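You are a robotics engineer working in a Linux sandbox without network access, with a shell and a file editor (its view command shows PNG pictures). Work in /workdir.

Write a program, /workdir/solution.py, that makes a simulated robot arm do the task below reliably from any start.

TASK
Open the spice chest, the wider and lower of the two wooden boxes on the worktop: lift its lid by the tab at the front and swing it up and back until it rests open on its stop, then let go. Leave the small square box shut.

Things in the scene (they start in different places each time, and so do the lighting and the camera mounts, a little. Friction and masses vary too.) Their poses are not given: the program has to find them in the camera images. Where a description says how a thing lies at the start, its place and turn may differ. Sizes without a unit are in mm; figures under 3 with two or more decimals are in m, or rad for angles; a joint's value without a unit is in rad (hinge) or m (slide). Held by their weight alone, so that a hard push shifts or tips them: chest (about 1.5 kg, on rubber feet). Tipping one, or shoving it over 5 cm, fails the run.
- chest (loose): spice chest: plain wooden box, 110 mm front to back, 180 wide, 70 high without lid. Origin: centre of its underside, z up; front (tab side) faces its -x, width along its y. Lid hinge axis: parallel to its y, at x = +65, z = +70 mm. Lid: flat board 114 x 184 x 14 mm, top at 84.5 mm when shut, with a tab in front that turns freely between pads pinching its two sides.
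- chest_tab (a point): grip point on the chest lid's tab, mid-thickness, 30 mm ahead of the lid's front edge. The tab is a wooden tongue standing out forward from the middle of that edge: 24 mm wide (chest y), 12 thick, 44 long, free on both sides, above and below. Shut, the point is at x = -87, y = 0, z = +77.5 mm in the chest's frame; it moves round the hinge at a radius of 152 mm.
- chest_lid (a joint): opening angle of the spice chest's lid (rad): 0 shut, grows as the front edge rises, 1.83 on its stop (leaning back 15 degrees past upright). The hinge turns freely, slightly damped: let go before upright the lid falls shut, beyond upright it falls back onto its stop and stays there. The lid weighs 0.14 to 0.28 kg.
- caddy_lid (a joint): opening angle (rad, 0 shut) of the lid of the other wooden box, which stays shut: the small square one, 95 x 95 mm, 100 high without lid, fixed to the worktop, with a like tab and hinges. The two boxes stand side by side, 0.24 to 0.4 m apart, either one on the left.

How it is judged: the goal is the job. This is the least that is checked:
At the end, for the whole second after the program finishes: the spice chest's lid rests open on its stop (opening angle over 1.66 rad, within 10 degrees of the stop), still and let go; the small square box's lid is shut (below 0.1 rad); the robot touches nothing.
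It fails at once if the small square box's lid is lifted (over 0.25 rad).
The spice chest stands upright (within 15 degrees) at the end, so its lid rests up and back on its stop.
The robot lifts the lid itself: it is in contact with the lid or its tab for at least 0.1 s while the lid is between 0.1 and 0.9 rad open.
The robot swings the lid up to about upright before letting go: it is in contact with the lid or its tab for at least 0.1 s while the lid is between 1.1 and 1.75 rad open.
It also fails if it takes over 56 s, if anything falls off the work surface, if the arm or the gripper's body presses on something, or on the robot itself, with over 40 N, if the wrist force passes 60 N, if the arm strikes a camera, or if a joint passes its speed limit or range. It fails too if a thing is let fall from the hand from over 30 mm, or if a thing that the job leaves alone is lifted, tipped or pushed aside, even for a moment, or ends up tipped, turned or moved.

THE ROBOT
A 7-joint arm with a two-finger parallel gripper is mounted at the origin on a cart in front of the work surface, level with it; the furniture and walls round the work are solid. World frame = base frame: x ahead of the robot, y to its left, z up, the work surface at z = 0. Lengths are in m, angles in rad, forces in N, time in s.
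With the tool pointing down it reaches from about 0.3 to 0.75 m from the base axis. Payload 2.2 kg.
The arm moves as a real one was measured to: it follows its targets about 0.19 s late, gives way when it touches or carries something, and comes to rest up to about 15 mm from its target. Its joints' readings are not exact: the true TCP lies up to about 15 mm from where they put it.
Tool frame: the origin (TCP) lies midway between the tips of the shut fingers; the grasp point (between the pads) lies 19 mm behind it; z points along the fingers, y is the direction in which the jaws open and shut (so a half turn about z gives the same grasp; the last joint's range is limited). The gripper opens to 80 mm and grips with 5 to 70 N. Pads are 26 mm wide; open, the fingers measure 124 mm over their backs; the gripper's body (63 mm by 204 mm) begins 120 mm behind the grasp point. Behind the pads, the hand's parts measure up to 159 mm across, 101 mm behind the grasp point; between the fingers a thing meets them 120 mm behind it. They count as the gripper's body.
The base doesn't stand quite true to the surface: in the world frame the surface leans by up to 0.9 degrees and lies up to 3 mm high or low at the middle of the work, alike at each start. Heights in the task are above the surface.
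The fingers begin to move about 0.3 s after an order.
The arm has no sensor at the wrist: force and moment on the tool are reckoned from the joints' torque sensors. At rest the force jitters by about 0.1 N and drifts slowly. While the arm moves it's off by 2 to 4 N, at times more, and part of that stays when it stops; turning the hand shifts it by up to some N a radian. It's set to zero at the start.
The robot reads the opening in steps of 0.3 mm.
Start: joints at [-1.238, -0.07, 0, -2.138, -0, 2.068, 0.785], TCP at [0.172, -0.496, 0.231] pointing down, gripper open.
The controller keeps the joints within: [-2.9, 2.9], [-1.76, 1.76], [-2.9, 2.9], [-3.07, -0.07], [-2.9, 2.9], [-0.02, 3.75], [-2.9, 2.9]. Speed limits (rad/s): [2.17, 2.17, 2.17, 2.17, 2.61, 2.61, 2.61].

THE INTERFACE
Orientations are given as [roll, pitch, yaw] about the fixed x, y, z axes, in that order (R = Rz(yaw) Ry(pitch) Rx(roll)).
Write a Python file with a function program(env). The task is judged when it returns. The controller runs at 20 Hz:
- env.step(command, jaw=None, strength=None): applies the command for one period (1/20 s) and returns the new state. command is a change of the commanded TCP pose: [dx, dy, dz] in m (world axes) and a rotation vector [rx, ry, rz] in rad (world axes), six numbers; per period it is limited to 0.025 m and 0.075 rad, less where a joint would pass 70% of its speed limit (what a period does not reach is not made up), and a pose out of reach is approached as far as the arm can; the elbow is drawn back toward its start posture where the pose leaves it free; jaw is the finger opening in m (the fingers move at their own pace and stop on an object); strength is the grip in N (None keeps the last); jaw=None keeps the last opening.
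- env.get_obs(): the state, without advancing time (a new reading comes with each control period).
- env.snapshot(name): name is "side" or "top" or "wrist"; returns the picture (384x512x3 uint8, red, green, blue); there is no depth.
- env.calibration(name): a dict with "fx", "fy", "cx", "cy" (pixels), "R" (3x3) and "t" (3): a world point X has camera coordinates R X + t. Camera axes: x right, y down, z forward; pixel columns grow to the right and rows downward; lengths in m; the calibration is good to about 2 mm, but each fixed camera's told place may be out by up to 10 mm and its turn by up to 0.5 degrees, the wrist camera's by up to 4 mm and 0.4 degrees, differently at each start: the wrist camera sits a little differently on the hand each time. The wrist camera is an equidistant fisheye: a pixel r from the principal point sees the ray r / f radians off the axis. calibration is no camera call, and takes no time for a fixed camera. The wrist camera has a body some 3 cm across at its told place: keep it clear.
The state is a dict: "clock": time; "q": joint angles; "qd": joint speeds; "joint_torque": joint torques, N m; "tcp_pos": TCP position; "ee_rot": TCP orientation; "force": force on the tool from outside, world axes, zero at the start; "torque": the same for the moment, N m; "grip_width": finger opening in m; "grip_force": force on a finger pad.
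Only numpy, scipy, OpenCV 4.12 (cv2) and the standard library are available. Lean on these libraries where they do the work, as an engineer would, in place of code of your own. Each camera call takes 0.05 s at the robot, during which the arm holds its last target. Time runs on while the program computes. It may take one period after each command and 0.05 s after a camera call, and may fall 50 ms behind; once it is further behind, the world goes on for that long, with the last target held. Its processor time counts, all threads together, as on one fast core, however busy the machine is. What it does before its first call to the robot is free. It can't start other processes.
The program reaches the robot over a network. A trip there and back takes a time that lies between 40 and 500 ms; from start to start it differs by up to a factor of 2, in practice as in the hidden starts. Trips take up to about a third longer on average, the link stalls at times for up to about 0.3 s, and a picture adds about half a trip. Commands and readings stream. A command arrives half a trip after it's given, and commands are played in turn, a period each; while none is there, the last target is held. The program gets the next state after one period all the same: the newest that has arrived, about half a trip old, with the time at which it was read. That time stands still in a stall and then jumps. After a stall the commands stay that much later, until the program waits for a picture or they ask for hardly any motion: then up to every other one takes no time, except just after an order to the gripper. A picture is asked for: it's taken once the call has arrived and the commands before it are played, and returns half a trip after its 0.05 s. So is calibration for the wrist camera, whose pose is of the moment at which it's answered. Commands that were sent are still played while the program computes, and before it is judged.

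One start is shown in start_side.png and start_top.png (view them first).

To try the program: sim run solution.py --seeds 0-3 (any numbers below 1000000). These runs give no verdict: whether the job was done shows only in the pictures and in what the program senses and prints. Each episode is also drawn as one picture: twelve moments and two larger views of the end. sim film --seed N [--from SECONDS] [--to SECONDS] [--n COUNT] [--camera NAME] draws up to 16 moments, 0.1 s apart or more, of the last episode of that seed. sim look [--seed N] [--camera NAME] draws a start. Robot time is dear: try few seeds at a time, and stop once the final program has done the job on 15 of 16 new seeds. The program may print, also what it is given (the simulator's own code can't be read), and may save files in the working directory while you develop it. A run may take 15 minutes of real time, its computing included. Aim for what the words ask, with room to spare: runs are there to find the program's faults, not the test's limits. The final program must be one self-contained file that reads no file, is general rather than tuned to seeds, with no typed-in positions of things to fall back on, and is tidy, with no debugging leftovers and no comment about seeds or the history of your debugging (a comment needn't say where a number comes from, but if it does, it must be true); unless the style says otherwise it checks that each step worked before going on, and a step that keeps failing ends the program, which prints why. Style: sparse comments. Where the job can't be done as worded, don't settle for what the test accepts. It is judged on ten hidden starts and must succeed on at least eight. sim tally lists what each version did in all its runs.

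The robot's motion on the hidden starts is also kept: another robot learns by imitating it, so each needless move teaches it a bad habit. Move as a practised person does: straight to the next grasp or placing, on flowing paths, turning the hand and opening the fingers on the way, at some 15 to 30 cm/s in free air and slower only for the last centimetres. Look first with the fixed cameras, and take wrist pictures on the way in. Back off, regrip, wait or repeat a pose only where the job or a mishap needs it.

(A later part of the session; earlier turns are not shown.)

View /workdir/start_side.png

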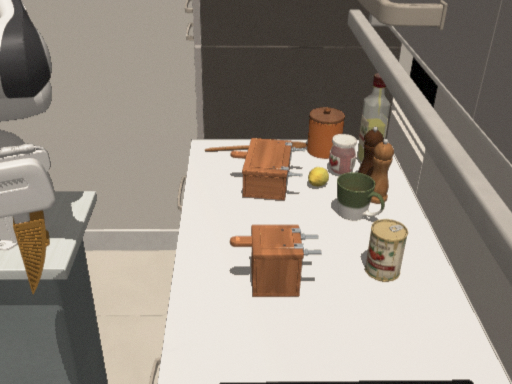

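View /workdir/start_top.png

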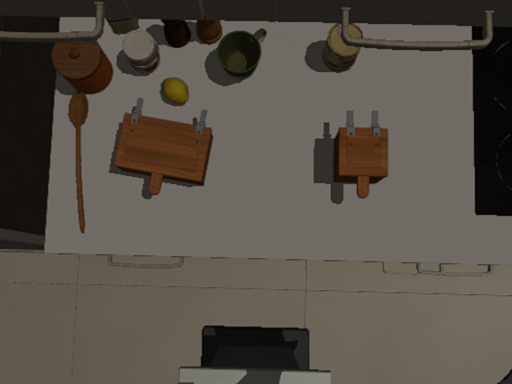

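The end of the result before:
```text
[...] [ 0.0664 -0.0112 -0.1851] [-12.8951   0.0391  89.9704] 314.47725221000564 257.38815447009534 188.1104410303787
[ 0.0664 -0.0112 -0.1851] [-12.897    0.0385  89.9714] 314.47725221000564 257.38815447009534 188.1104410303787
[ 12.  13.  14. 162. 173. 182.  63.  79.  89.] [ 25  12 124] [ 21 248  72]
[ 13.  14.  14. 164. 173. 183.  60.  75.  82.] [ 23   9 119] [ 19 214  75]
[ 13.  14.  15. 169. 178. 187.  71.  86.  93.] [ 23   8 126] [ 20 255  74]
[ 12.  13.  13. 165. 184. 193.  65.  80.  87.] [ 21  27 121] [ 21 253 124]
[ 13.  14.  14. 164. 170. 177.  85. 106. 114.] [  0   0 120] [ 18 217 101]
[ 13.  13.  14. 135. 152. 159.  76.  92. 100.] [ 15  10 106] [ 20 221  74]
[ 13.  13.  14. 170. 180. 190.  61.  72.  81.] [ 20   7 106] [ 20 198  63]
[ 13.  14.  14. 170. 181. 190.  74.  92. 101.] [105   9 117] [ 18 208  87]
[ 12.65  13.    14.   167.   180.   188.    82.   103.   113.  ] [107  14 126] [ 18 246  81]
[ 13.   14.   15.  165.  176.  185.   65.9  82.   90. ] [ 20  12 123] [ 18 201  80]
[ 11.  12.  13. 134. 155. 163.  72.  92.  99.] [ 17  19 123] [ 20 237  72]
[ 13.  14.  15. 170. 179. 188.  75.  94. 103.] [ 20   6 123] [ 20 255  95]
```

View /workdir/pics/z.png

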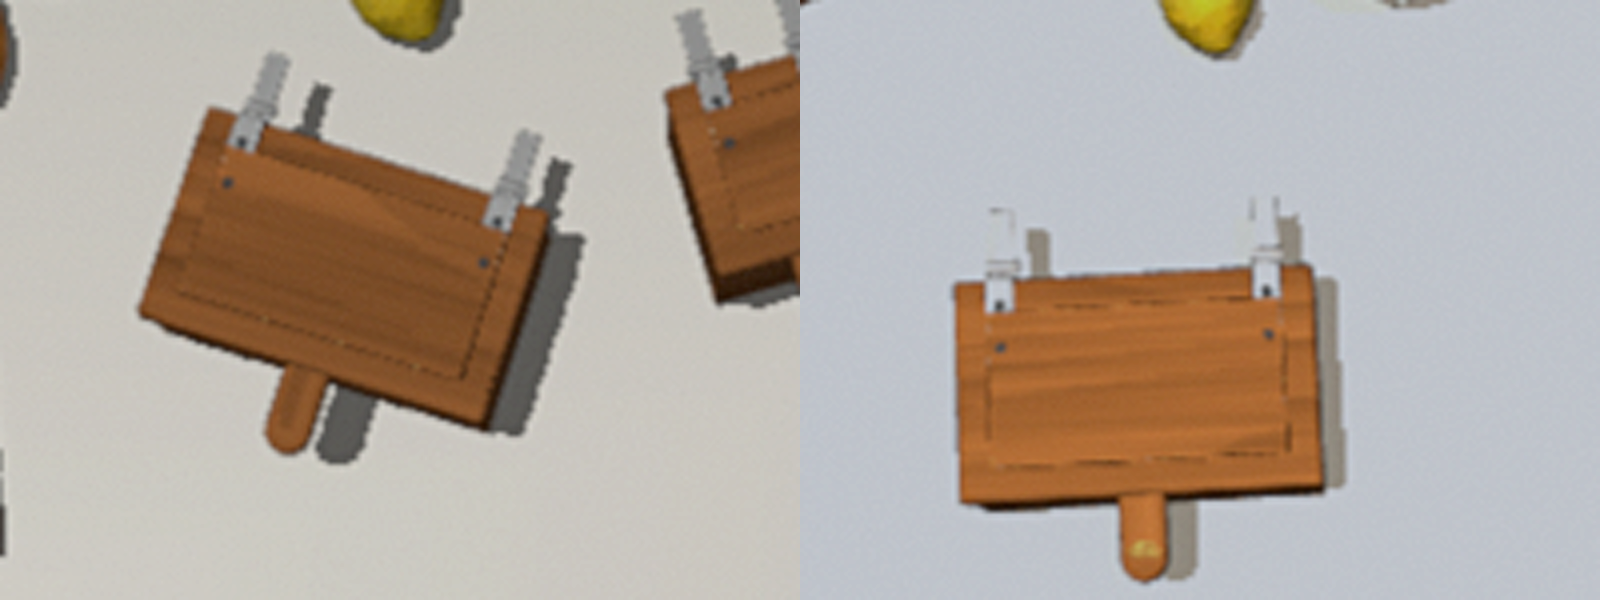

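```bash
cd /workdir; cat > vis.py <<'E'
import cv2
import numpy as np
from scipy.ndimage import map_coordinates
from scipy.optimize import least_squares
from scipy.spatial.transform import Rotation


def box(x, y, z0, z1):
    return np.array([[a, b, c] for a in (-x, x) for b in (-y, y) for c in (z0, z1)])


# Chest frame
LID_TOP = 0.0845
TAB = np.array([-0.087, 0.0, 0.0775])
HINGE = np.array([0.065, 0.0, 0.070])
BODY_SHAPE = box(0.055, 0.090, 0.002, 0.070)
LID_SHAPE = box(0.057, 0.092, 0.0705, LID_TOP)
TAB_OUTLINE = [(-0.057, 0.012), (-0.057, -0.012)] + [
    (-0.089 - 0.012 * np.cos(a), 0.012 * np.sin(a)) for a in np.linspace(-np.pi / 2, np.pi / 2, 7)]
TAB_SHAPE = np.array([[x, y, z] for x, y in TAB_OUTLINE for z in (0.0715, 0.0835)])
SHUT_CHEST = (BODY_SHAPE, LID_SHAPE, TAB_SHAPE)


class Failure(Exception):
    pass


class Pose:
    def __init__(self, pos, rot):
        self.pos, self.rot = np.array(pos, float), rot

    def __call__(self, points):
        return self.rot.apply(points) + self.pos

    def __mul__(self, other):
        return Pose(self(other.pos), self.rot * other.rot)

    def inv(self):
        return Pose(-self.rot.inv().apply(self.pos), self.rot.inv())


class View:
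    """A picture with its camera; `pose` takes world points into the camera frame."""

    def __init__(self, image, cal, pose=None, fisheye=False):
        self.image = image.astype(np.float32)
        self.focal = np.array([cal["fx"], cal["fy"]])
        self.centre = np.array([cal["cx"], cal["cy"]])
        self.pose = pose or Pose(cal["t"], Rotation.from_matrix(cal["R"]))
        self.fisheye = fisheye
        hue, sat, val = cv2.split(cv2.cvtColor(cv2.GaussianBlur(image, (3, 3), 0), cv2.COLOR_RGB2HSV))
        self.coloured = (sat > 85) & (val > 12)
        self.wood = self.coloured & ((hue <= 16) | (hue >= 175))

    def rays(self, points):
        p = self.pose(points)
        return p[:, :2] / p[:, 2:]

    def project(self, points):
        xy = self.rays(points)
        if self.fisheye:
            r = np.linalg.norm(xy, axis=1, keepdims=True) + 1e-9
            xy = xy * np.arctan(r) / r
        return xy * self.focal + self.centre


def sample(image, uv):
    return map_coordinates(image, [uv[..., 1], uv[..., 0]], order=1, cval=np.nan, output=float)


def search_chest(view):
    """Match the lid's plan against the wood seen in the plane of the lid."""
    cell, half = 0.003, 45
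    xs, ys = np.arange(0.15, 0.95, cell), np.arange(-0.6, 0.6, cell)
    grid = np.stack(np.meshgrid(xs, ys, [LID_TOP], indexing="ij"), -1).reshape(-1, 3)
    uv = view.project(grid).reshape(len(xs), len(ys), 2).astype(np.float32)
    plan = cv2.remap(view.wood.astype(np.float32), uv, None, cv2.INTER_LINEAR)
    best = (-np.inf, None)
    for yaw in np.radians(np.arange(-84, 85, 6)):
        rot = Rotation.from_euler("z", yaw)
        shape = np.zeros((2 * half + 1, 2 * half + 1), np.uint8)
        for part in (LID_SHAPE, TAB_SHAPE):
            corners = np.round(rot.apply(part)[:, 1::-1] / cell + half).astype(np.int32)
            cv2.fillConvexPoly(shape, cv2.convexHull(corners), 1)
        rim = cv2.dilate(shape, cv2.getStructuringElement(cv2.MORPH_ELLIPSE, (15, 15))) - shape
        template = (shape / shape.sum() - rim / rim.sum()).astype(np.float32)
        _, score, _, (j, i) = cv2.minMaxLoc(cv2.matchTemplate(plan, template, cv2.TM_CCORR))
        if score > best[0]:
            best = (score, Pose([xs[i + half], ys[j + half], 0.0], rot))
    return best


def outline(view, pose, parts, spacing=0.004):
    """Model points on the silhouette of convex parts, with outward normals in the picture."""
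    flats = [view.rays(pose(part)).astype(np.float32) for part in parts]
    orders = [cv2.convexHull(flat, returnPoints=False).ravel() for flat in flats]
    points, along = [], []
    for k, (part, order) in enumerate(zip(parts, orders)):
        others = [flats[m][orders[m]] for m in range(len(parts)) if m != k]
        for a, b in zip(part[order], part[np.roll(order, -1)]):
            n = int(round(np.linalg.norm(b - a) / spacing))
            edge = a + np.outer((np.arange(n) + 0.5) / max(n, 1), b - a)
            for point, ray in zip(edge, view.rays(pose(edge)).tolist()):
                if all(cv2.pointPolygonTest(hull, ray, False) < 0 for hull in others):
                    points.append(point)
                    along.append(b - a)
    points = np.array(points)
    uv = view.project(pose(points))
    tangent = view.project(pose(points + 0.01 * np.array(along))) - uv
    tangent /= np.linalg.norm(tangent, axis=1, keepdims=True)
    return points, uv, tangent[:, ::-1] * [1, -1]


def find_edges(view, mask, uv, normal, reach):
    """Nearest change from `mask` to uncoloured ground along each normal, to a fraction of a pixel."""
    steps = np.arange(-reach - 2, reach + 3)
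    line = uv[:, None] + steps[:, None] * normal[:, None]
    inner = sample(mask.astype(np.float32), line) > 0.5
    outer = sample(view.coloured.astype(np.float32), line) < 0.5
    change = inner[:, :-4] & ~outer[:, 1:-3] & outer[:, 2:-2] & outer[:, 3:-1] & outer[:, 4:]
    offsets = steps[2:-2] - 0.5
    nearest = np.argmin(np.where(change, np.abs(offsets), np.inf), axis=1)
    edge = uv + offsets[nearest, None] * normal
    across = np.linspace(-2.5, 2.5, 11)
    line = edge[:, None] + across[:, None] * normal[:, None]
    colour = np.stack([sample(view.image[..., c], line) for c in range(3)], -1)
    contrast = colour[:, 0] - colour[:, -1]
    share = np.einsum("nkc,nc->nk", colour - colour[:, -1:], contrast) / ((contrast ** 2).sum(1)[:, None] + 1)
    shift = np.trapezoid(np.clip(share, 0, 1), across, axis=1) + across[0]
    return edge + shift[:, None] * normal, change.any(axis=1) & np.isfinite(shift)


def fit(view, mask, parts, guess, spread, reaches):
    """Fit a pose to the silhouette; returns it with the share of the outline that agrees."""
    def moved(x):
        return Pose(guess.pos + x[:3], Rotation.from_rotvec(x[3:]) * guess.rot)

    x = np.zeros(6)
    for reach in reaches:
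        points, uv, normal = outline(view, moved(x), parts)
        edge, seen = find_edges(view, mask, uv, normal, reach)
        if seen.sum() < 10:
            return guess, 0.0

        def misfit(x):
            return ((view.project(moved(x)(points[seen])) - edge[seen]) * normal[seen]).sum(1)

        def cost(x):
            r, soft = misfit(x), reach / 8
            return np.r_[np.sign(r) * soft * np.sqrt(np.log1p((r / soft) ** 2)), x / spread]

        x = least_squares(cost, x, x_scale=spread, max_nfev=12, ftol=1e-3).x
    global DBG
    DBG = (uv, edge[seen], misfit(x))
    return moved(x), np.sum(np.abs(misfit(x)) < 1.5) / len(points)
E
cat > t1.py <<'E'
import pickle,glob,time,vis
from vis import *
np.set_printoptions(precision=4,suppress=True)
D=[pickle.load(open(f,'rb')) for f in sorted(glob.glob('data/p*.pkl'))]
ims=[]
for d in D:
    t=time.process_time()
    v=View(d['top'],d['top_cal']);s,p=search_chest(v);t1=time.process_time()
    q,a=fit(v,v.wood,SHUT_CHEST,p,np.array([.02,.02,1e-4,1e-4,1e-4,.2]),(6,3))
    print(round(s,2),p.pos,q.pos,q.rot.as_rotvec(degrees=True)[2].round(1),round(a,2),vis.DBG[2].std().round(2),round(t1-t,3),round(time.process_time()-t1,3))
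    c=v.project(q.pos[None]+[0,0,.08])[0].astype(int)-70
    im=cv2.resize(d['top'][c[1]:c[1]+140,c[0]:c[0]+140,::-1],None,fx=3,fy=3)
    for u in vis.DBG[0]: cv2.circle(im,tuple(((u-c+.5)*3).astype(int)),1,(0,255,0),-1)
    ims.append(im)
cv2.imwrite('pics/z.png',np.vstack([np.hstack(ims[i:i+4]) for i in (0,4,8)]))
E
python3 t1.py
```

View /workdir/pics/z.png

```text
0.92 [0.573 0.183 0.   ] [ 0.576  0.185 -0.   ] -17.5 0.95 0.44 0.176 0.056
0.92 [ 0.501 -0.165  0.   ] [ 0.5005 -0.1657  0.    ] 4.4 0.93 0.53 0.173 0.035
0.92 [0.591 0.171 0.   ] [ 0.5929  0.173  -0.    ] -13.8 0.94 0.4 0.163 0.035
0.9 [ 0.525 -0.066  0.   ] [ 0.5252 -0.0643 -0.    ] 27.0 0.95 0.56 0.172 0.035
0.92 [0.558 0.243 0.   ] [ 0.56    0.2483 -0.    ] -11.8 0.94 0.45 0.173 0.046
0.93 [0.549 0.126 0.   ] [0.5509 0.1263 0.    ] -4.7 0.94 0.42 0.182 0.027
0.91 [ 0.549 -0.156  0.   ] [ 0.5514 -0.1572 -0.    ] -19.7 0.94 0.34 0.173 0.035
0.91 [ 0.561 -0.171  0.   ] [ 0.5643 -0.171  -0.    ] -4.9 0.93 0.39 0.172 0.036
0.91 [0.507 0.162 0.   ] [ 0.5104  0.1644 -0.    ] 1.5 0.96 0.19 0.18 0.036
0.92 [0.48  0.225 0.   ] [ 0.4816  0.2261 -0.    ] -7.2 0.95 0.32 0.18 0.035
0.92 [0.543 0.144 0.   ] [ 0.5461  0.144  -0.    ] -13.1 0.95 0.37 0.172 0.036
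0.9 [ 0.54  -0.141  0.   ] [ 0.5434 -0.1387 -0.    ] 2.4 0.94 0.46 0.171 0.027
```

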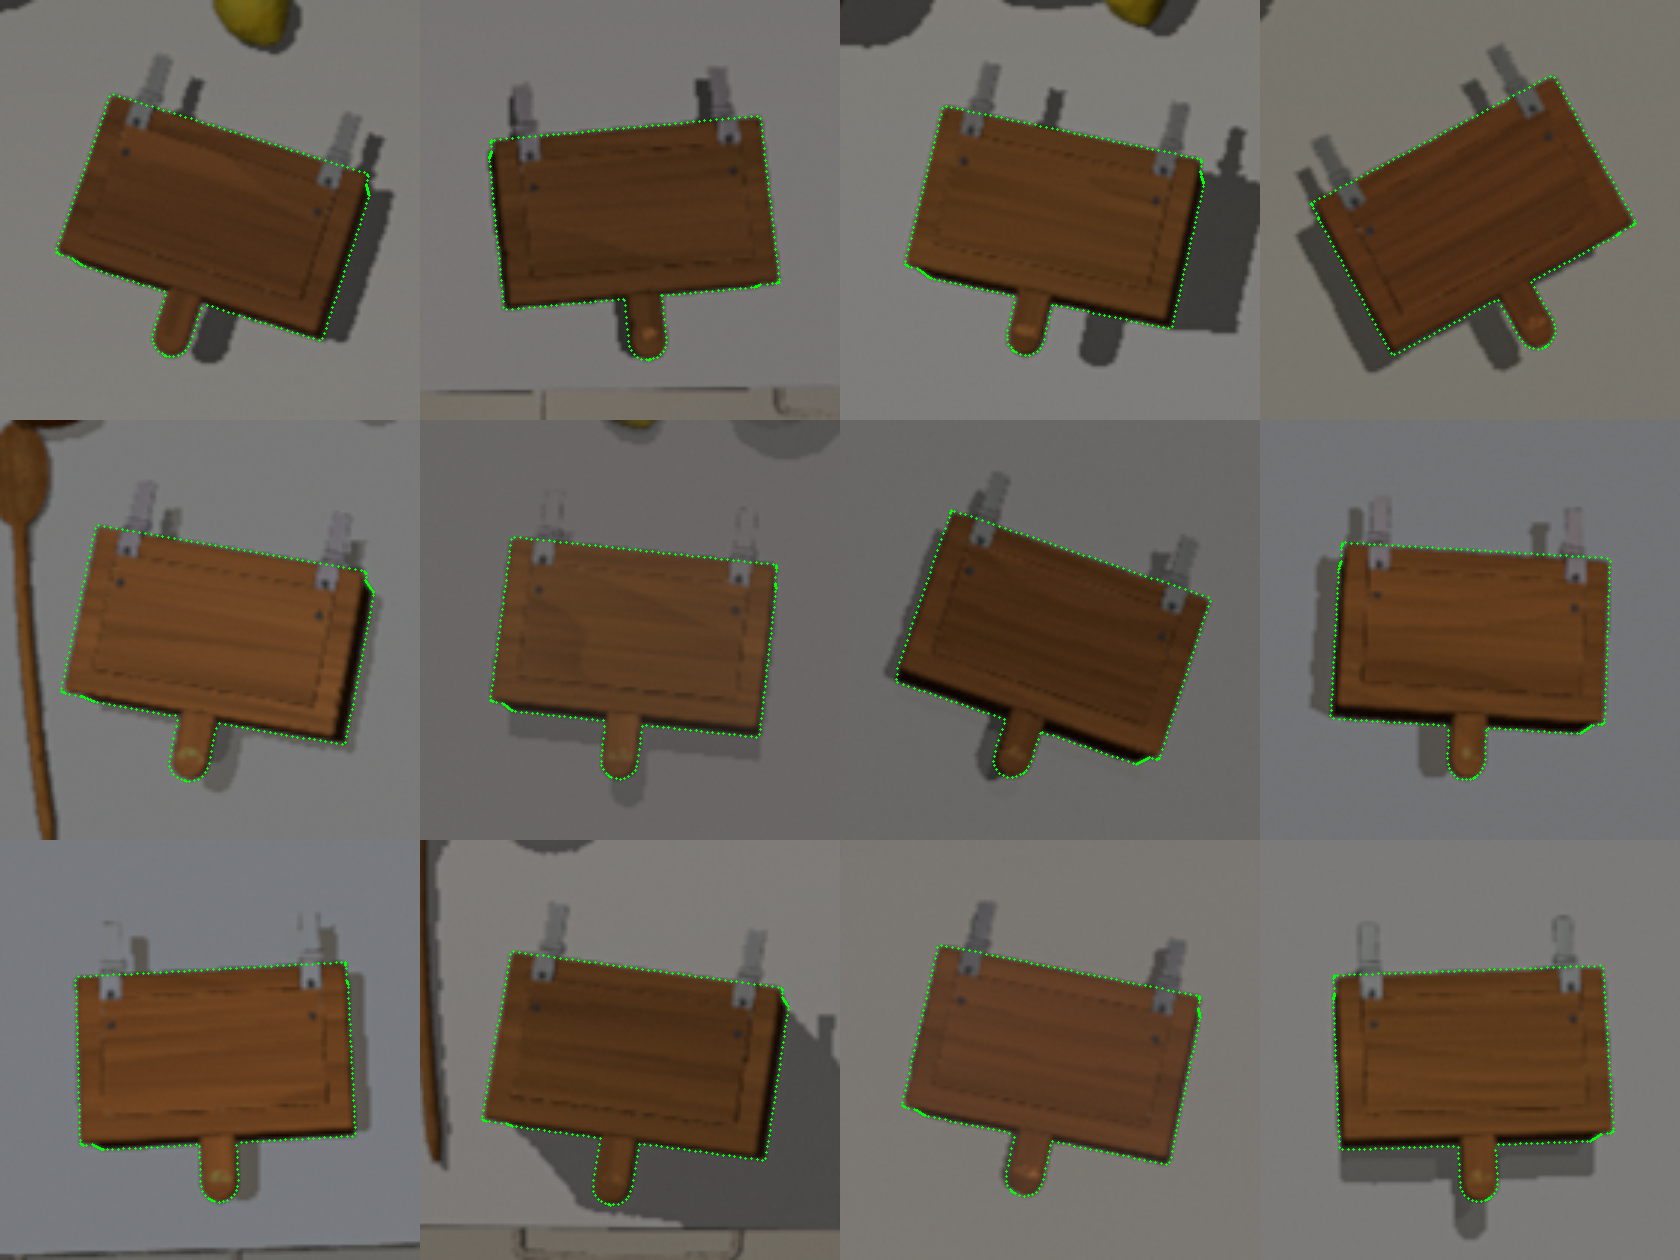

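```bash
cd /workdir; cat vis.py > probe2.py; cat >> probe2.py <<'E'
import pickle,time
def program(env):
    v=View(env.snapshot('top'),env.calibration('top'));s,p=search_chest(v)
    ch,a=fit(v,v.wood,SHUT_CHEST,p,np.array([.02,.02,1e-4,1e-4,1e-4,.2]),(6,3))
    o=env.get_obs();cmd=[Pose(o['tcp_pos'],Rotation.from_euler('xyz',o['ee_rot']))]
    L=[];P=[]
    def go(p,jaw=None):
        c=cmd[0];o=env.step(np.r_[p.pos-c.pos,(p.rot*c.rot.inv()).as_rotvec()],jaw=jaw);cmd[0]=p
        L.append((p.pos,p.rot.as_quat(),o))
    def hand(pt,tilt): 
        r=Rotation.from_euler('y',-tilt)*Rotation.from_euler('x',np.pi)
        return ch*Pose(pt+r.apply([0,0,.015]),r)
    def mj(T):
        t=np.arange(1,int(T*20)+1)/int(T*20);return t**3*(10-15*t+6*t*t)
    def line(b,T,jaw=None):
        a=cmd[0];w=(b.rot*a.rot.inv()).as_rotvec()
        for s in mj(T): go(Pose(a.pos+s*(b.pos-a.pos),Rotation.from_rotvec(s*w)*a.rot),jaw)
    def pic():
        im=env.snapshot('wrist');o=env.get_obs();c=env.calibration('wrist');P.append((im,o,c,env.get_obs(),len(L)))
    line(hand(TAB+[-.02,0,.09],.2),3.2);pic()
    line(cmd[0],.6);pic()
    up=np.array([0,0,.045])
    line(hand(TAB+up,.2),1,jaw=.06);line(cmd[0],.8);pic()
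    for s in mj(2.5): go(hand(HINGE+up*(1-s)+Rotation.from_euler('y',1.75*s).apply(TAB-HINGE),.2+.45*s))
    line(cmd[0],1)
    pickle.dump((L,P,ch.pos,ch.rot.as_quat()),open('data/m%d.pkl'%time.time_ns(),'wb'))
E
sim run probe2.py --seeds 1-2
cat > t2.py <<'E'
import pickle,glob
from vis import *
np.set_printoptions(precision=1,suppress=True,linewidth=200)
ims=[]
for f in sorted(glob.glob('data/m*.pkl')):
    L,P,cp,cq=pickle.load(open(f,'rb'))
    for i,(p,q,o) in enumerate(L):
        if i%4==3 or 58<i<70: print(i,round(o['clock'],2),p*1000,(o['tcp_pos']-p)*1000,(Rotation.from_euler('xyz',o['ee_rot'])*Rotation.from_quat(q).inv()).as_rotvec(degrees=True),o['force'],np.degrees(o['q']).round(),round(o['grip_width'],3))
    for im,o,c,o2,n in P:
        print(n,o['clock'],o['tcp_pos']*1000,o2['clock'],o2['tcp_pos']*1000)
        R=Rotation.from_euler('xyz',o2['ee_rot']).as_matrix();print(1000*R.T@(-c['R'].T@c['t']-o2['tcp_pos']))
    ims.append(np.hstack([p[0] for p in P]))
cv2.imwrite('pics/z.png',np.vstack(ims)[...,::-1])
E
python3 t2.py; ls pics
```

View /workdir/pics/z.png

```text
seed 1: ran (12.76 s, 0.07 s of it while the program computed)
  peaks (forces smoothed over 0.04 s; joint_speed as a share of its limit): {'wrist_N': 0.6, 'joint_speed': 0.23}
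seed 2: ran (12.32 s, 0.07 s of it while the program computed)
  peaks (forces smoothed over 0.04 s; joint_speed as a share of its limit): {'wrist_N': 0.89, 'joint_speed': 0.38}
seed 1 drawn, picture: /workdir/pics/film_14_1.png
seed 2 drawn, picture: /workdir/pics/film_14_2.png
2 run
3 0.51 [ 172.2 -495.5  230.9] [-0.6 -0.9  0.2] [ 0.   0.  -0.2] [-0.1  0.2  0.1] [ -71.   -4.    0. -122.   -0.  118.   45.] 0.08
7 0.72 [ 175.8 -490.2  229.8] [-4.2 -6.2  1.3] [ 0.1  0.2 -1.6] [-0.1  0.  -0. ] [ -71.   -4.    0. -122.   -0.  118.   45.] 0.08
11 0.92 [ 184.4 -477.6  227.2] [-12.4 -18.6   3.8] [ 0.2  0.6 -4.7] [-0.4  0.9  0.5] [ -71.   -4.    0. -122.    0.  118.   45.] 0.08
15 1.12 [ 198.6 -456.6  222.9] [-22.9 -37.    6.7] [ 0.6  1.3 -9.1] [0.9 0.4 0.3] [ -71.   -4.    0. -123.    0.  118.   45.] 0.08
19 1.32 [ 218.6 -427.1  217. ] [-34.7 -56.1   7.3] [  1.5   2.6 -13.4] [ 0.2 -1.   0.4] [ -70.   -4.    1. -124.   -0.  119.   43.] 0.08
23 1.52 [ 243.4 -390.5  209.5] [-45.6 -74.5   9.7] [  1.6   3.8 -17.3] [0.6 0.1 0. ] [ -69.   -6.    2. -127.    0.  120.   39.] 0.08
27 1.72 [ 271.8 -348.6  201. ] [-53.9 -89.6  13.1] [  1.8   4.5 -21.1] [ 0.4  0.8 -0.1] [ -67.   -9.    3. -131.    1.  121.   35.] 0.08
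31 1.92 [ 302.1 -304.   191.9] [ -62.3 -102.8   16.4] [  1.9   4.9 -24.5] [0.1 0.3 0.8] [ -64.  -12.    3. -135.    3.  123.   30.] 0.08
35 2.12 [ 332.3 -259.3  182.8] [ -62.4 -104.7   16.8] [  1.9   5.1 -25.3] [0.3 1.6 0.4] [ -60.  -15.    5. -140.    5.  125.   23.] 0.08
39 2.32 [ 360.7 -217.4  174.3] [ -60.9 -102.2   16.8] [  1.7   5.1 -25.2] [0.5 2.7 0.6] [ -55.  -18.    6. -144.    7.  128.   17.] 0.08
43 2.52 [ 385.6 -180.8  166.9] [-54.7 -90.4  15.1] [  1.4   4.7 -22.7] [0.9 3.6 0.5] [ -49.  -20.    7. -148.    9.  130.   10.] 0.08
47 2.73 [ 405.5 -151.4  160.9] [-47.  -76.2  12.8] [  1.    4.1 -19.4] [0.  4.  0.1] [ -43.  -21.    8. -150.   11.  133.    4.] 0.08
51 2.92 [ 419.8 -130.3  156.6] [-38.7 -60.3  11.2] [  0.6   3.4 -15.6] [ 0.5  4.1 -0.6] [ -38.  -21.    8. -151.   13.  135.   -0.] 0.08
55 3.12 [ 428.3 -117.7  154.1] [-28.8 -41.2  10.7] [  0.1   2.5 -10.9] [1.6 6.1 1.1] [ -33.  -21.    8. -152.   14.  137.   -5.] 0.08
59 3.33 [ 431.9 -112.4  153. ] [-18.2 -23.1   7.1] [-0.2  1.8 -6.1] [-0.   6.5  1. ] [ -30.  -20.    9. -152.   15.  138.   -8.] 0.08
60 3.37 [ 432.3 -111.9  152.9] [-16.4 -20.    6.1] [-0.3  1.7 -5.3] [-0.2  7.4  1.5] [ -29.  -19.    9. -152.   15.  139.   -8.] 0.08
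61 3.42 [ 432.5 -111.6  152.8] [-14.2 -15.8   4.6] [-0.4  1.6 -4.2] [-0.2  7.2  0.5] [ -29.  -19.    9. -152.   15.  139.   -9.] 0.08
62 3.48 [ 432.5 -111.5  152.8] [-12.5 -12.6   3.3] [-0.5  1.5 -3.4] [0.9 7.1 1.5] [ -28.  -19.    9. -152.   15.  139.   -9.] 0.08
63 3.52 [ 432.5 -111.5  152.8] [-11.   -9.8   2.3] [-0.5  1.4 -2.7] [1.6 6.8 0.7] [ -28.  -19.    9. -152.   15.  140.  -10.] 0.08
64 4.17 [ 432.5 -111.5  152.8] [-6.4 -1.4 -0.9] [-0.6  1.1 -0.4] [-0.7  7.1  0.6] [ -26.  -18.    8. -152.   15.  141.  -11.] 0.08
65 4.24 [ 432.5 -111.5  152.8] [-6.4 -1.4 -0.9] [-0.6  1.1 -0.4] [-0.7  7.1  0.5] [ -26.  -18.    8. -152.   15.  141.  -11.] 0.08
66 4.29 [ 432.5 -111.5  152.8] [-6.4 -1.4 -0.9] [-0.6  1.1 -0.4] [-0.8  7.1  0.5] [ -26.  -18.    8. -152.   15.  141.  -11.] 0.08
67 4.33 [ 432.5 -111.5  152.8] [-6.4 -1.4 -0.9] [-0.6  1.1 -0.4] [-0.9  7.1  0.4] [ -26.  -18.    8. -152.   15.  141.  -11.] 0.08
68 4.38 [ 432.5 -111.5  152.8] [-6.4 -1.4 -0.9] [-0.6  1.1 -0.4] [-1.   7.2  0.3] [ -26.  -18.    8. -152.   15.  141.  -11.] 0.08
69 4.43 [ 432.5 -111.5  152.8] [-6.3 -1.4 -0.9] [-0.6  1.1 -0.4] [-1.   7.   0.2] [ -26.  -18.    8. -152.   15.  141.  -11.] 0.08
71 4.53 [ 432.5 -111.5  152.8] [-6.3 -1.3 -0.8] [-0.6  1.1 -0.4] [-1.   6.7 -0.1] [ -25.  -18.    8. -152.   15.  141.  -11.] 0.08
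75 4.74 [ 432.5 -111.5  152.8] [-5.9 -0.8 -0.6] [-0.4  1.  -0.4] [-0.7  6.9  0.4] [ -25.  -18.    7. -152.   15.  141.  -11.] 0.08
79 5.55 [ 433.6 -111.   150.2] [-6.2 -0.1  2.2] [-0.1  0.8 -0.4] [-0.3  6.8  2. ] [ -24.  -18.    6. -152.   15.  141.  -11.] 0.08
83 5.75 [ 438.2 -108.6  138.5] [-10.7  -2.4  13.9] [-0.   0.8 -0.4] [-0.2  6.6  2.3] [ -24.  -18.    6. -152.   15.  141.  -11.] 0.08
87 5.94 [ 444.7 -105.3  122.1] [-15.8  -5.3  29.2] [-0.   0.6 -0.3] [-1.3  6.7  1.9] [ -23.  -18.    5. -152.   15.  141.  -11.] 0.077
91 6.15 [ 449.3 -103.   110.4] [-15.5  -6.2  32.5] [-0.2  0.5  0. ] [-1.1  7.1  2.4] [ -22.  -16.    5. -152.   15.  143.  -11.] 0.061
95 6.35 [ 450.3 -102.4  107.8] [-11.   -4.3  19.2] [-0.5  0.5  0.4] [-1.   6.2  1.5] [ -21.  -13.    5. -152.   15.  146.  -11.] 0.06
99 6.55 [ 450.3 -102.4  107.8] [-7.9 -2.1  4.1] [-0.6  0.8  0.7] [0.8 8.4 1.5] [ -20.  -11.    5. -152.   15.  148.  -11.] 0.06
103 6.75 [ 450.3 -102.4  107.8] [-7.4 -1.5 -2. ] [-0.6  1.   0.8] [-0.1  6.9  1.7] [ -20.  -10.    4. -152.   15.  149.  -11.] 0.06
107 6.95 [ 450.3 -102.4  107.8] [-6.8 -1.7 -1.7] [-0.5  0.9  0.7] [0.6 7.7 1.9] [ -19.  -10.    4. -152.   15.  149.  -11.] 0.06
111 7.15 [ 450.3 -102.4  107.8] [-6.5 -1.6 -1.5] [-0.5  0.9  0.7] [0.5 6.7 1.6] [ -19.  -10.    3. -152.   15.  149.  -11.] 0.06
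115 7.92 [ 450.4 -102.4  108.8] [-6.4 -1.2 -2.4] [-0.4  1.   0.7] [-0.5  6.5  1.7] [ -18.  -10.    3. -152.   15.  149.  -11.] 0.06
119 8.13 [ 451.1 -102.1  114.8] [-7.1 -1.6 -8.4] [-0.8  1.6  0.7] [-0.2  6.6  2. ] [ -18.  -10.    3. -152.   15.  149.  -11.] 0.06
123 8.33 [ 453.8 -100.7  128.3] [ -9.4  -3.1 -21.5] [-1.4  2.9  0.7] [0.1 6.4 1.6] [ -18.  -10.    2. -152.   15.  149.  -11.] 0.06
127 8.51 [461.1 -97.  148.9] [-14.8  -7.7 -40.5] [-2.5  4.9  0.5] [-0.8  7.3  0.5] [ -18.  -10.    2. -152.   15.  149.  -11.] 0.06
131 8.73 [476.1 -89.3 173.1] [-23.  -15.8 -55.1] [-3.5  6.4 -0.2] [ 0.3  7.3 -0.9] [ -17.  -10.    1. -151.   16.  149.  -11.] 0.06
135 8.93 [499.8 -77.2 195.6] [-36.6 -26.6 -58.4] [-4.5  7.2 -0.6] [-0.9  6.5 -1.9] [ -16.  -12.   -0. -151.   19.  149.  -13.] 0.06
139 9.12 [530.1 -61.8 211.1] [-53.8 -35.8 -50.9] [-5.   7.8 -0.7] [-1.2  5.7  0.4] [ -15.  -15.   -1. -150.   21.  148.  -14.] 0.06
143 9.32 [561.6 -45.7 217.2] [-64.6 -39.1 -31.9] [-4.9  7.6 -0.7] [-1.7  6.1  1.8] [ -13.  -16.   -2. -149.   25.  148.  -15.] 0.06
147 9.53 [588.9 -31.9 215.9] [-66.6 -31.6  -7.9] [-3.7  6.8 -0.3] [-2.6  6.   1.2] [ -10.  -16.   -2. -146.   30.  148.  -17.] 0.06
151 9.73 [608.1 -22.  211.4] [-58.4 -22.8   8.3] [-2.6  5.2 -0. ] [-2.5  5.8  2.6] [  -7.  -14.   -3. -144.   36.  151.  -20.] 0.06
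155 9.93 [618.5 -16.7 207.7] [-42.7 -13.2  10.4] [-1.6  3.7  0.1] [-2.6  5.4  2. ] [  -4.  -10.   -3. -142.   42.  153.  -24.] 0.06
159 10.12 [621.8 -15.1 206.3] [-26.5  -5.3   5.1] [-0.8  2.5  0.3] [-2.5  5.4  3. ] [  -2.   -7.   -3. -140.   48.  155.  -28.] 0.06
163 10.32 [621.9 -15.  206.3] [-13.9  -0.6  -0.9] [-0.2  1.6  0.4] [-3.1  5.3  3.5] [  -1.   -4.   -3. -138.   52.  157.  -31.] 0.06
167 10.53 [621.9 -15.  206.3] [-8.4  0.2 -3.5] [-0.1  1.3  0.4] [-2.5  6.9  2.5] [  -1.   -3.   -3. -137.   53.  157.  -33.] 0.06
171 10.72 [621.9 -15.  206.3] [-7.   0.1 -3.3] [-0.   1.2  0.4] [-2.5  5.7  1.8] [  -1.   -3.   -3. -137.   53.  157.  -33.] 0.06
175 10.93 [621.9 -15.  206.3] [-6.7  0.1 -3. ] [-0.   1.1  0.4] [-1.8  5.8  1.8] [  -1.   -3.   -3. -137.   53.  157.  -33.] 0.06
179 11.13 [621.9 -15.  206.3] [-6.7  0.1 -3. ] [-0.   1.1  0.4] [-1.7  6.   1.9] [  -1.   -3.   -3. -137.   53.  157.  -33.] 0.06
64 3.9333 [ 426.2 -112.6  151.8] 4.1333 [ 426.2 -112.9  151.9]
[  66.4  -11.2 -185.1]
76 5.1333 [ 427.3 -111.2  152.5] 5.3417 [ 427.4 -111.1  152.4]
[  66.4  -11.2 -185.1]
112 7.525 [ 444.  -103.7  106.4] 7.725 [ 444.  -103.6  106.4]
[  66.4  -11.2 -185.1]
3 0.47 [ 172.3 -494.9  230.9] [-0.7 -1.5  0.2] [ 0.   0.  -0.1] [ 0.1 -0.1 -0. ] [ -71.   -4.    0. -122.   -0.  118.   45.] 0.08
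7 0.68 [ 176.8 -485.3  229.8] [ -5.1 -11.1   1.3] [ 0.1  0.1 -0.9] [ 0.1 -0.   0. ] [ -71.   -4.    0. -122.    0.  118.   45.] 0.08
11 0.88 [ 187.3 -462.5  227.2] [-14.3 -33.2   3.6] [ 0.4  0.5 -2.6] [-1.1 -1.4  0.4] [ -71.   -4.    0. -122.   -0.  118.   45.] 0.08
15 1.08 [ 204.8 -424.5  222.9] [-25.4 -61.9   3.2] [ 1.4  1.2 -4.7] [-1.2 -3.1  0.8] [ -71.   -4.    1. -123.    0.  118.   45.] 0.08
19 1.27 [ 229.3 -371.4  217. ] [-38.  -93.    5.2] [ 2.2  2.3 -6.9] [-0.7 -2.4 -0.4] [ -69.   -7.    2. -126.   -0.  119.   45.] 0.08
23 1.48 [ 259.8 -305.4  209.5] [ -46.8 -118.9    8.6] [ 2.6  3.1 -8.5] [-0.6 -2.6 -0.1] [ -67.  -11.    4. -132.    1.  120.   45.] 0.08
27 1.67 [ 294.6 -229.8  201. ] [ -54.2 -142.5   12.3] [  3.    3.6 -10. ] [-1.6 -2.2  0.1] [ -64.  -17.    6. -139.    2.  122.   45.] 0.08
31 1.88 [ 331.8 -149.3  191.9] [ -55.2 -148.6   14.3] [  3.2   3.9 -10.3] [-0.1 -2.6  0.6] [ -58.  -24.   10. -147.    6.  123.   46.] 0.08
35 2.08 [368.9 -68.8 182.8] [ -56.1 -147.1   15.4] [  2.9   4.2 -10.5] [-0.4 -1.1 -0.5] [ -49.  -31.   14. -153.    9.  125.   49.] 0.08
39 2.28 [403.8   6.7 174.3] [ -55.4 -134.8   15.2] [ 2.   3.9 -9.8] [ 0.  -0.9  0.2] [ -40.  -35.   20. -157.   14.  127.   54.] 0.08
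43 2.48 [434.3  72.8 166.9] [ -55.5 -122.7   15.8] [ 0.7  2.8 -8.9] [0.7 0.2 0.2] [ -31.  -35.   26. -158.   16.  131.   60.] 0.08
47 2.68 [458.8 125.9 160.9] [ -55.4 -107.5   14.4] [-0.4  1.4 -7.6] [-0.4 -0.6  1.1] [ -25.  -32.   32. -157.   16.  135.   65.] 0.08
51 2.87 [476.3 163.9 156.6] [-50.1 -88.5  13.5] [-0.2  0.7 -6.5] [-0.6  0.7 -0.1] [ -23.  -27.   37. -153.   15.  138.   70.] 0.08
55 3.08 [486.8 186.6 154.1] [-36.9 -62.9  10.7] [-0.6  0.4 -4.2] [ 0.4 -0.2 -0.2] [ -21.  -20.   41. -148.    9.  141.   76.] 0.08
59 3.27 [491.2 196.2 153. ] [-23.7 -37.5   6.9] [-0.7  0.4 -2.1] [-0.2  0.3 -0.5] [ -20.  -14.   42. -144.    3.  142.   81.] 0.08
60 3.33 [491.6 197.1 152.9] [-20.7 -31.7   5.8] [-0.7  0.4 -1.7] [0.3 0.5 0.2] [ -20.  -12.   42. -143.    1.  142.   82.] 0.08
61 3.38 [491.8 197.6 152.8] [-18.  -26.1   4.8] [-0.6  0.5 -1.2] [ 0.2 -0.4  0.5] [ -19.  -11.   42. -142.    0.  142.   83.] 0.08
62 3.43 [491.9 197.7 152.8] [-15.2 -20.    3.5] [-0.6  0.5 -0.8] [-1.   0.1  0. ] [ -19.  -10.   42. -141.   -1.  142.   84.] 0.08
63 3.48 [491.9 197.8 152.8] [-13.5 -16.2   2.7] [-0.5  0.6 -0.5] [-0.3  0.1  0.8] [ -19.   -9.   42. -141.   -2.  142.   84.] 0.08
64 4.0 [491.9 197.8 152.8] [-6.5 -3.2 -1.9] [0.1 1.1 0.4] [-0.6  0.4  1.4] [ -14.   -6.   38. -138.   -5.  142.   87.] 0.08
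65 4.06 [491.9 197.8 152.8] [-6.5 -3.2 -1.9] [0.1 1.1 0.4] [-0.3  0.1  1.3] [ -14.   -6.   38. -138.   -5.  142.   87.] 0.08
66 4.1 [491.9 197.8 152.8] [-6.5 -3.2 -1.9] [0.1 1.1 0.4] [-0.2  0.1  1.4] [ -14.   -6.   38. -138.   -5.  142.   87.] 0.08
67 4.14 [491.9 197.8 152.8] [-6.5 -3.2 -1.8] [0.1 1.1 0.4] [-0.4 -0.   1.6] [ -14.   -6.   38. -138.   -5.  142.   87.] 0.08
68 4.19 [491.9 197.8 152.8] [-6.5 -3.2 -1.8] [0.1 1.1 0.4] [-0.6  0.1  1.7] [ -14.   -6.   38. -138.   -5.  142.   87.] 0.08
69 4.26 [491.9 197.8 152.8] [-6.4 -3.2 -1.8] [0.1 1.  0.4] [-0.3  0.   1.6] [ -14.   -6.   38. -138.   -5.  142.   87.] 0.08
71 4.34 [491.9 197.8 152.8] [-6.2 -3.4 -1.6] [0.  1.  0.4] [0.6 0.4 1.3] [ -13.   -6.   38. -138.   -5.  142.   87.] 0.08
75 4.56 [491.9 197.8 152.8] [-6.1 -3.3 -1.1] [0.1 1.  0.4] [0.9 1.3 2.1] [ -11.   -5.   35. -138.   -6.  142.   87.] 0.08
79 5.21 [493.  197.5 150.2] [-7.5 -2.5  1.1] [0.2 1.  0.4] [0.6 0.6 1.2] [  -7.   -5.   31. -138.   -6.  142.   87.] 0.08
83 5.4 [498.1 196.3 138.5] [-12.3  -1.6  12.8] [0.1 1.  0.4] [-0.3  1.   1.5] [  -6.   -5.   31. -138.   -6.  142.   87.] 0.08
87 5.6 [505.2 194.5 122.1] [-18.6  -1.2  26.8] [-0.1  1.   0.4] [-0.4  1.2  0.8] [  -5.   -5.   29. -138.   -7.  142.   88.] 0.072
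91 5.8 [510.2 193.3 110.4] [-19.1  -2.2  28.7] [-0.2  0.8  0.4] [-1.3  1.2  1.7] [  -3.   -3.   27. -138.   -9.  144.   89.] 0.06
95 6.01 [511.3 193.  107.8] [-14.   -4.7  14.3] [-0.2  0.9  0.3] [-0.1  2.3  0.9] [  -2.   -0.   25. -138.  -12.  146.   91.] 0.06
99 6.22 [511.3 193.  107.8] [-9.3 -5.3  1.1] [-0.1  1.2  0.3] [0.5 0.7 1.3] [  -0.    2.   23. -138.  -13.  147.   92.] 0.06
103 6.42 [511.3 193.  107.8] [-7.5 -4.1 -2.2] [0.  1.3 0.3] [-0.5  1.1  0.5] [   2.    3.   21. -137.  -14.  147.   92.] 0.06
107 6.61 [511.3 193.  107.8] [-6.7 -3.3 -1.7] [0.  1.2 0.4] [-1.7  0.7  0.1] [   3.    3.   20. -137.  -14.  147.   92.] 0.06
111 6.82 [511.3 193.  107.8] [-6.5 -3.4 -1.7] [-0.1  1.2  0.4] [-0.5  0.7  0.3] [   4.    3.   18. -137.  -14.  147.   92.] 0.06
115 7.49 [511.4 193.  108.8] [-6.4 -3.7 -2.9] [-0.2  1.3  0.4] [-1.8  1.4  0.8] [   7.    3.   16. -137.  -14.  147.   92.] 0.06
119 7.69 [512.2 192.8 114.8] [-7.  -3.8 -8.9] [0.  2.  0.4] [-1.7  0.9  0.1] [   7.    3.   15. -137.  -14.  147.   92.] 0.06
123 7.89 [515.1 192.1 128.3] [ -9.1  -2.5 -21.8] [0.4 3.4 0.4] [-0.8  0.5 -0.2] [   8.    3.   14. -137.  -14.  148.   92.] 0.06
127 8.09 [523.1 190.1 148.9] [-14.3   1.6 -39.1] [1.  5.3 0.4] [-1.1  0.7 -0.4] [   9.    3.   13. -137.  -14.  148.   92.] 0.06
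131 8.29 [539.4 186.1 173.1] [-24.4   6.2 -50.8] [1.5 6.8 0.5] [-0.2  2.  -1.9] [  10.    2.   13. -136.  -15.  148.   93.] 0.06
135 8.48 [565.3 179.8 195.6] [-39.7  11.1 -52.1] [1.8 7.7 0.6] [-0.5  0.8 -0.9] [  11.   -0.   12. -136.  -17.  148.   94.] 0.06
139 8.68 [598.2 171.7 211.1] [-55.2  14.1 -41.7] [1.9 8.  0.6] [-1.   1.1 -0.9] [  11.   -2.   11. -135.  -20.  148.   96.] 0.06
143 8.89 [632.6 163.3 217.2] [-64.3  12.9 -22.9] [1.4 7.6 0.4] [-0.7  0.9 -0.9] [  11.   -2.   10. -133.  -24.  148.   98.] 0.06
147 9.09 [662.3 156.  215.9] [-65.5   9.8  -2.1] [0.9 6.5 0.3] [-1.8  1.9  1.3] [  11.   -1.    8. -131.  -30.  149.  101.] 0.06
151 9.29 [683.3 150.8 211.4] [-55.7   5.8   8.1] [0.5 5.2 0.2] [-2.2  1.2  0.8] [  11.    1.    6. -128.  -35.  152.  104.] 0.06
155 9.48 [694.7 148.  207.7] [-40.    0.9   7.5] [0.1 3.9 0.1] [-2.4  1.6  1. ] [  11.    5.    5. -125.  -40.  154.  107.] 0.06
159 9.62 [698.2 147.2 206.3] [-28.7  -2.6   4. ] [-0.1  3.1  0. ] [-2.   1.6  1.4] [  11.    7.    4. -124.  -43.  155.  109.] 0.06
163 9.88 [698.4 147.1 206.3] [-11.8  -5.5  -3.1] [-0.4  1.8 -0. ] [-1.5  0.8 -0.9] [  12.   10.    2. -121.  -46.  157.  112.] 0.06
167 10.09 [698.4 147.1 206.3] [-8.  -4.6 -4.1] [-0.5  1.6 -0. ] [-1.   1.  -0.3] [  13.   11.    1. -121.  -47.  157.  112.] 0.06
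171 10.28 [698.4 147.1 206.3] [-7.1 -4.4 -3.5] [-0.5  1.5 -0. ] [-1.6  0.6 -0.4] [  14.   11.    1. -121.  -47.  157.  112.] 0.06
175 10.48 [698.4 147.1 206.3] [-6.8 -4.5 -3.2] [-0.6  1.4  0. ] [-1.6  0.5 -0.8] [  14.   11.   -0. -121.  -47.  157.  112.] 0.06
179 10.69 [698.4 147.1 206.3] [-6.6 -4.7 -3. ] [-0.7  1.3  0. ] [-0.9  1.  -0.1] [  15.   11.   -1. -121.  -47.  157.  112.] 0.06
64 3.7833 [484.8 193.8 151.8] 3.9583 [485.4 194.5 151. ]
[  66.4  -11.2 -185.1]
76 4.8583 [485.7 194.9 151.6] 5.0167 [485.6 195.1 151.4]
[  66.4  -11.2 -185.1]
112 7.1333 [505.  189.2 106. ] 7.2917 [504.9 189.4 105.9]
[  66.4  -11.2 -185.1]
film_14_1.png
film_14_2.png
look_1.png
look_2.png
look_3.png
m_side.png
m_top.png
w.png
z.png
```

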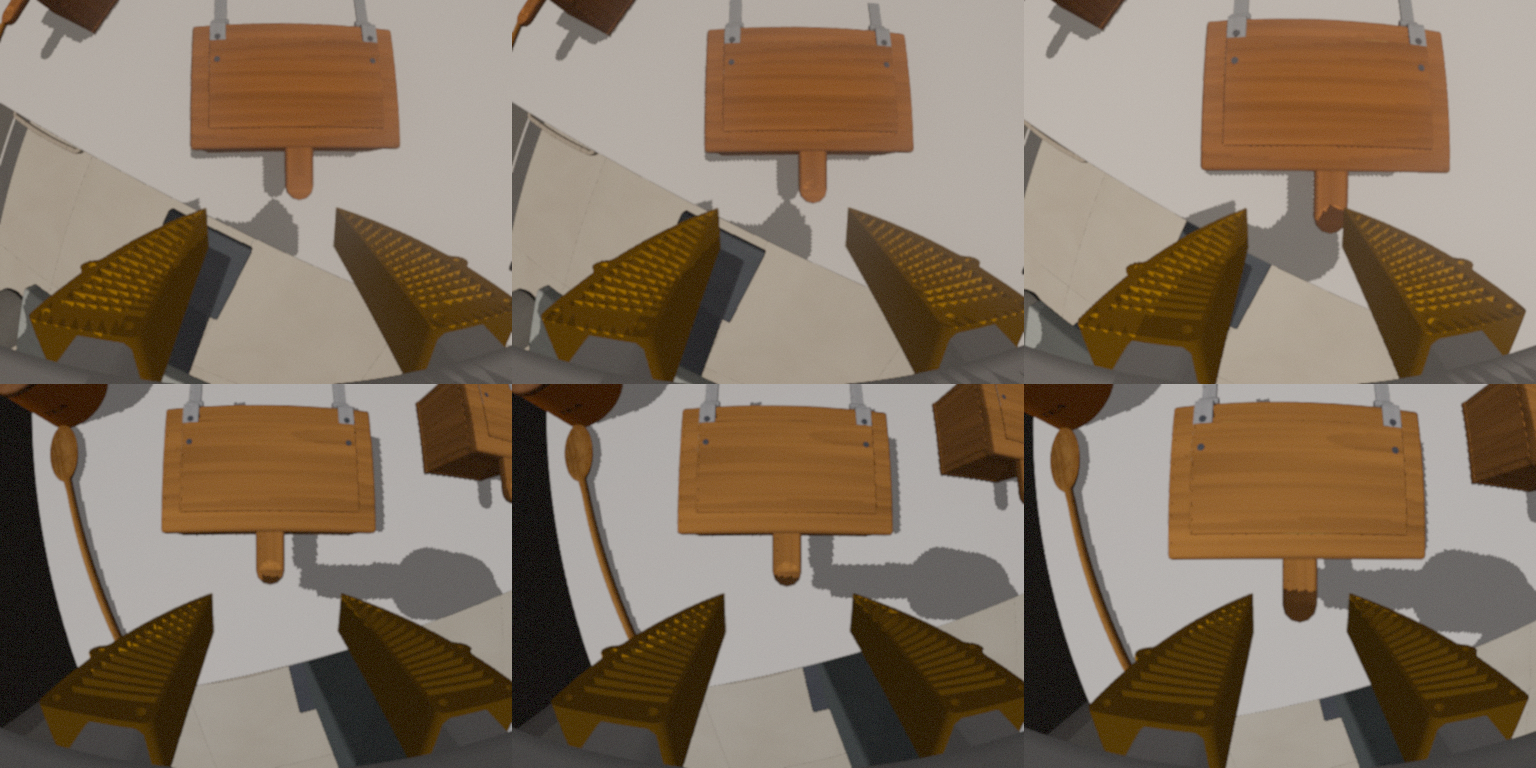

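```bash
cd /workdir; cat > t3.py <<'E'
import pickle,glob,vis,time
from vis import *
np.set_printoptions(precision=1,suppress=True,linewidth=200)
H=lambda o:Pose(o['tcp_pos'],Rotation.from_euler('xyz',o['ee_rot']))
for f in sorted(glob.glob('data/m*.pkl')):
    L,P,cp,cq=pickle.load(open(f,'rb'));ch=Pose(cp,Rotation.from_quat(cq))
    print('top',ch(TAB)*1000,ch.rot.as_euler('xyz',degrees=True))
    for im,o,c,o2,n in P:
        t=time.process_time()
        m=Pose(c['t'],Rotation.from_matrix(c['R']))*H(o2)
        v=View(im,c,m*H(o).inv(),True)
        q,a=fit(v,v.coloured,SHUT_CHEST,ch,np.array([.02,.02,.01,.01,.01,.05]),(40,12,4))
        print(q(TAB)*1000,q(HINGE)*1000,q.rot.as_euler('xyz',degrees=True),round(a,2),vis.DBG[2].std().round(2),round(time.process_time()-t,2), cv2.cvtColor(im,cv2.COLOR_RGB2HSV)[90,280])
    # radial tracking error
    C=np.array([l[0] for l in L[112:]]);M=np.array([l[2]['tcp_pos'] for l in L[112:]]);M=M-(M[0]-C[0])
    from scipy.interpolate import interp1d
    Cf=interp1d(np.arange(len(C)),C,axis=0)(np.linspace(0,len(C)-1,3000))
    print(np.array([ch.rot.inv().apply(m-Cf[np.argmin(np.linalg.norm(Cf-m,axis=1))])*1000 for m in M[::4]]).T)
D=[pickle.load(open(f,'rb')) for f in sorted(glob.glob('data/p*.pkl'))]
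for d in D:
    v=View(d['wrist'],d['wrist_cal'],None,True);m=v.coloured&(cv2.cvtColor(d['wrist'],cv2.COLOR_RGB2HSV)[...,0]<30)
    r=m[225];print(np.argmax(m[190:230,190:230].any(1))+190,np.argmax(m[190:230,320:360].any(1))+190,np.nonzero(r[:270])[0].max(),270+np.nonzero(r[270:])[0].min())
print(v.project(H(d['obs'])(np.array([[.013,.04,0],[.013,-.04,0],[-.013,.04,0],[-.013,-.04,0]]))))
E
python3 t3.py
```

```text
top [ 447.7 -103.8   77.5] [-0. -0. 27.]
[ 459.2 -123.3   76.6] [594.1 -53.1  70.3] [-0.8 -0.5 27.5] 0.96 0.31 0.03 [ 14 176 138]
[ 458.8 -123.8   76.9] [594.  -54.2  70.4] [-0.8 -0.4 27.3] 0.96 0.3 0.02 [ 14 179 138]
[ 459.2 -122.4   77.7] [594.2 -52.5  71. ] [-0.8 -0.3 27.4] 0.92 0.41 0.02 [ 14 175 149]
[[ 0.  -0.   0.   0.4  2.5  6.4  8.3  6.5  3.3  0.  -0.1  0.3 -0.1 -0.6 -0.7  0.1  0.2  0.2]
 [ 0.  -0.  -0.  -0.7 -2.9 -6.5 -9.2 -9.1 -5.8  1.3  5.   5.9  5.1  3.5  1.8  1.4  1.3  1.3]
 [ 0.  -0.  -0.  -0.  -0.3 -1.7 -4.  -6.3 -5.6  0.2  4.3  2.5 -0.5 -1.9 -2.2 -1.7 -1.6 -1.6]]
top [508.4 193.7  77.5] [  0.   -0.  -13.8]
[509.5 188.3  79. ] [657.6 153.5  74.9] [  0.1  -1.3 -13.2] 0.97 0.3 0.02 [ 16 174 138]
[508.1 186.1  80.2] [656.1 150.9  76.2] [ -0.   -1.3 -13.4] 0.97 0.29 0.02 [ 16 199 131]
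[506.5 187.   81.7] [654.5 152.2  76.3] [  0.1  -0.8 -13.2] 0.94 0.49 0.02 [ 15 179 148]
[[ 0.   0.1  0.4  1.2  3.3  6.6  7.2  4.8  1.  -0.7  0.1  0.  -0.6 -1.  -0.8 -0.4 -0.1  0.1]
 [ 0.  -0.1 -0.3  1.   3.6  5.7  6.5  4.8  1.3 -1.5 -2.8 -3.9 -4.2 -2.6 -1.1 -0.9 -1.  -1.1]
 [ 0.  -0.  -0.  -0.1 -0.5 -2.1 -4.5 -5.3 -2.   3.8  3.5  0.3 -1.9 -2.8 -2.2 -1.5 -1.3 -1.1]]
211 210 211 342
208 207 209 341
211 211 211 341
209 209 206 336
205 204 210 339
209 208 211 343
208 207 208 339
202 202 212 341
209 209 207 339
211 211 212 341
209 208 207 335
208 208 212 344
[[338.8 205.3]
 [210.4 205.5]
 [335.8 243.6]
 [212.2 244.4]]
```

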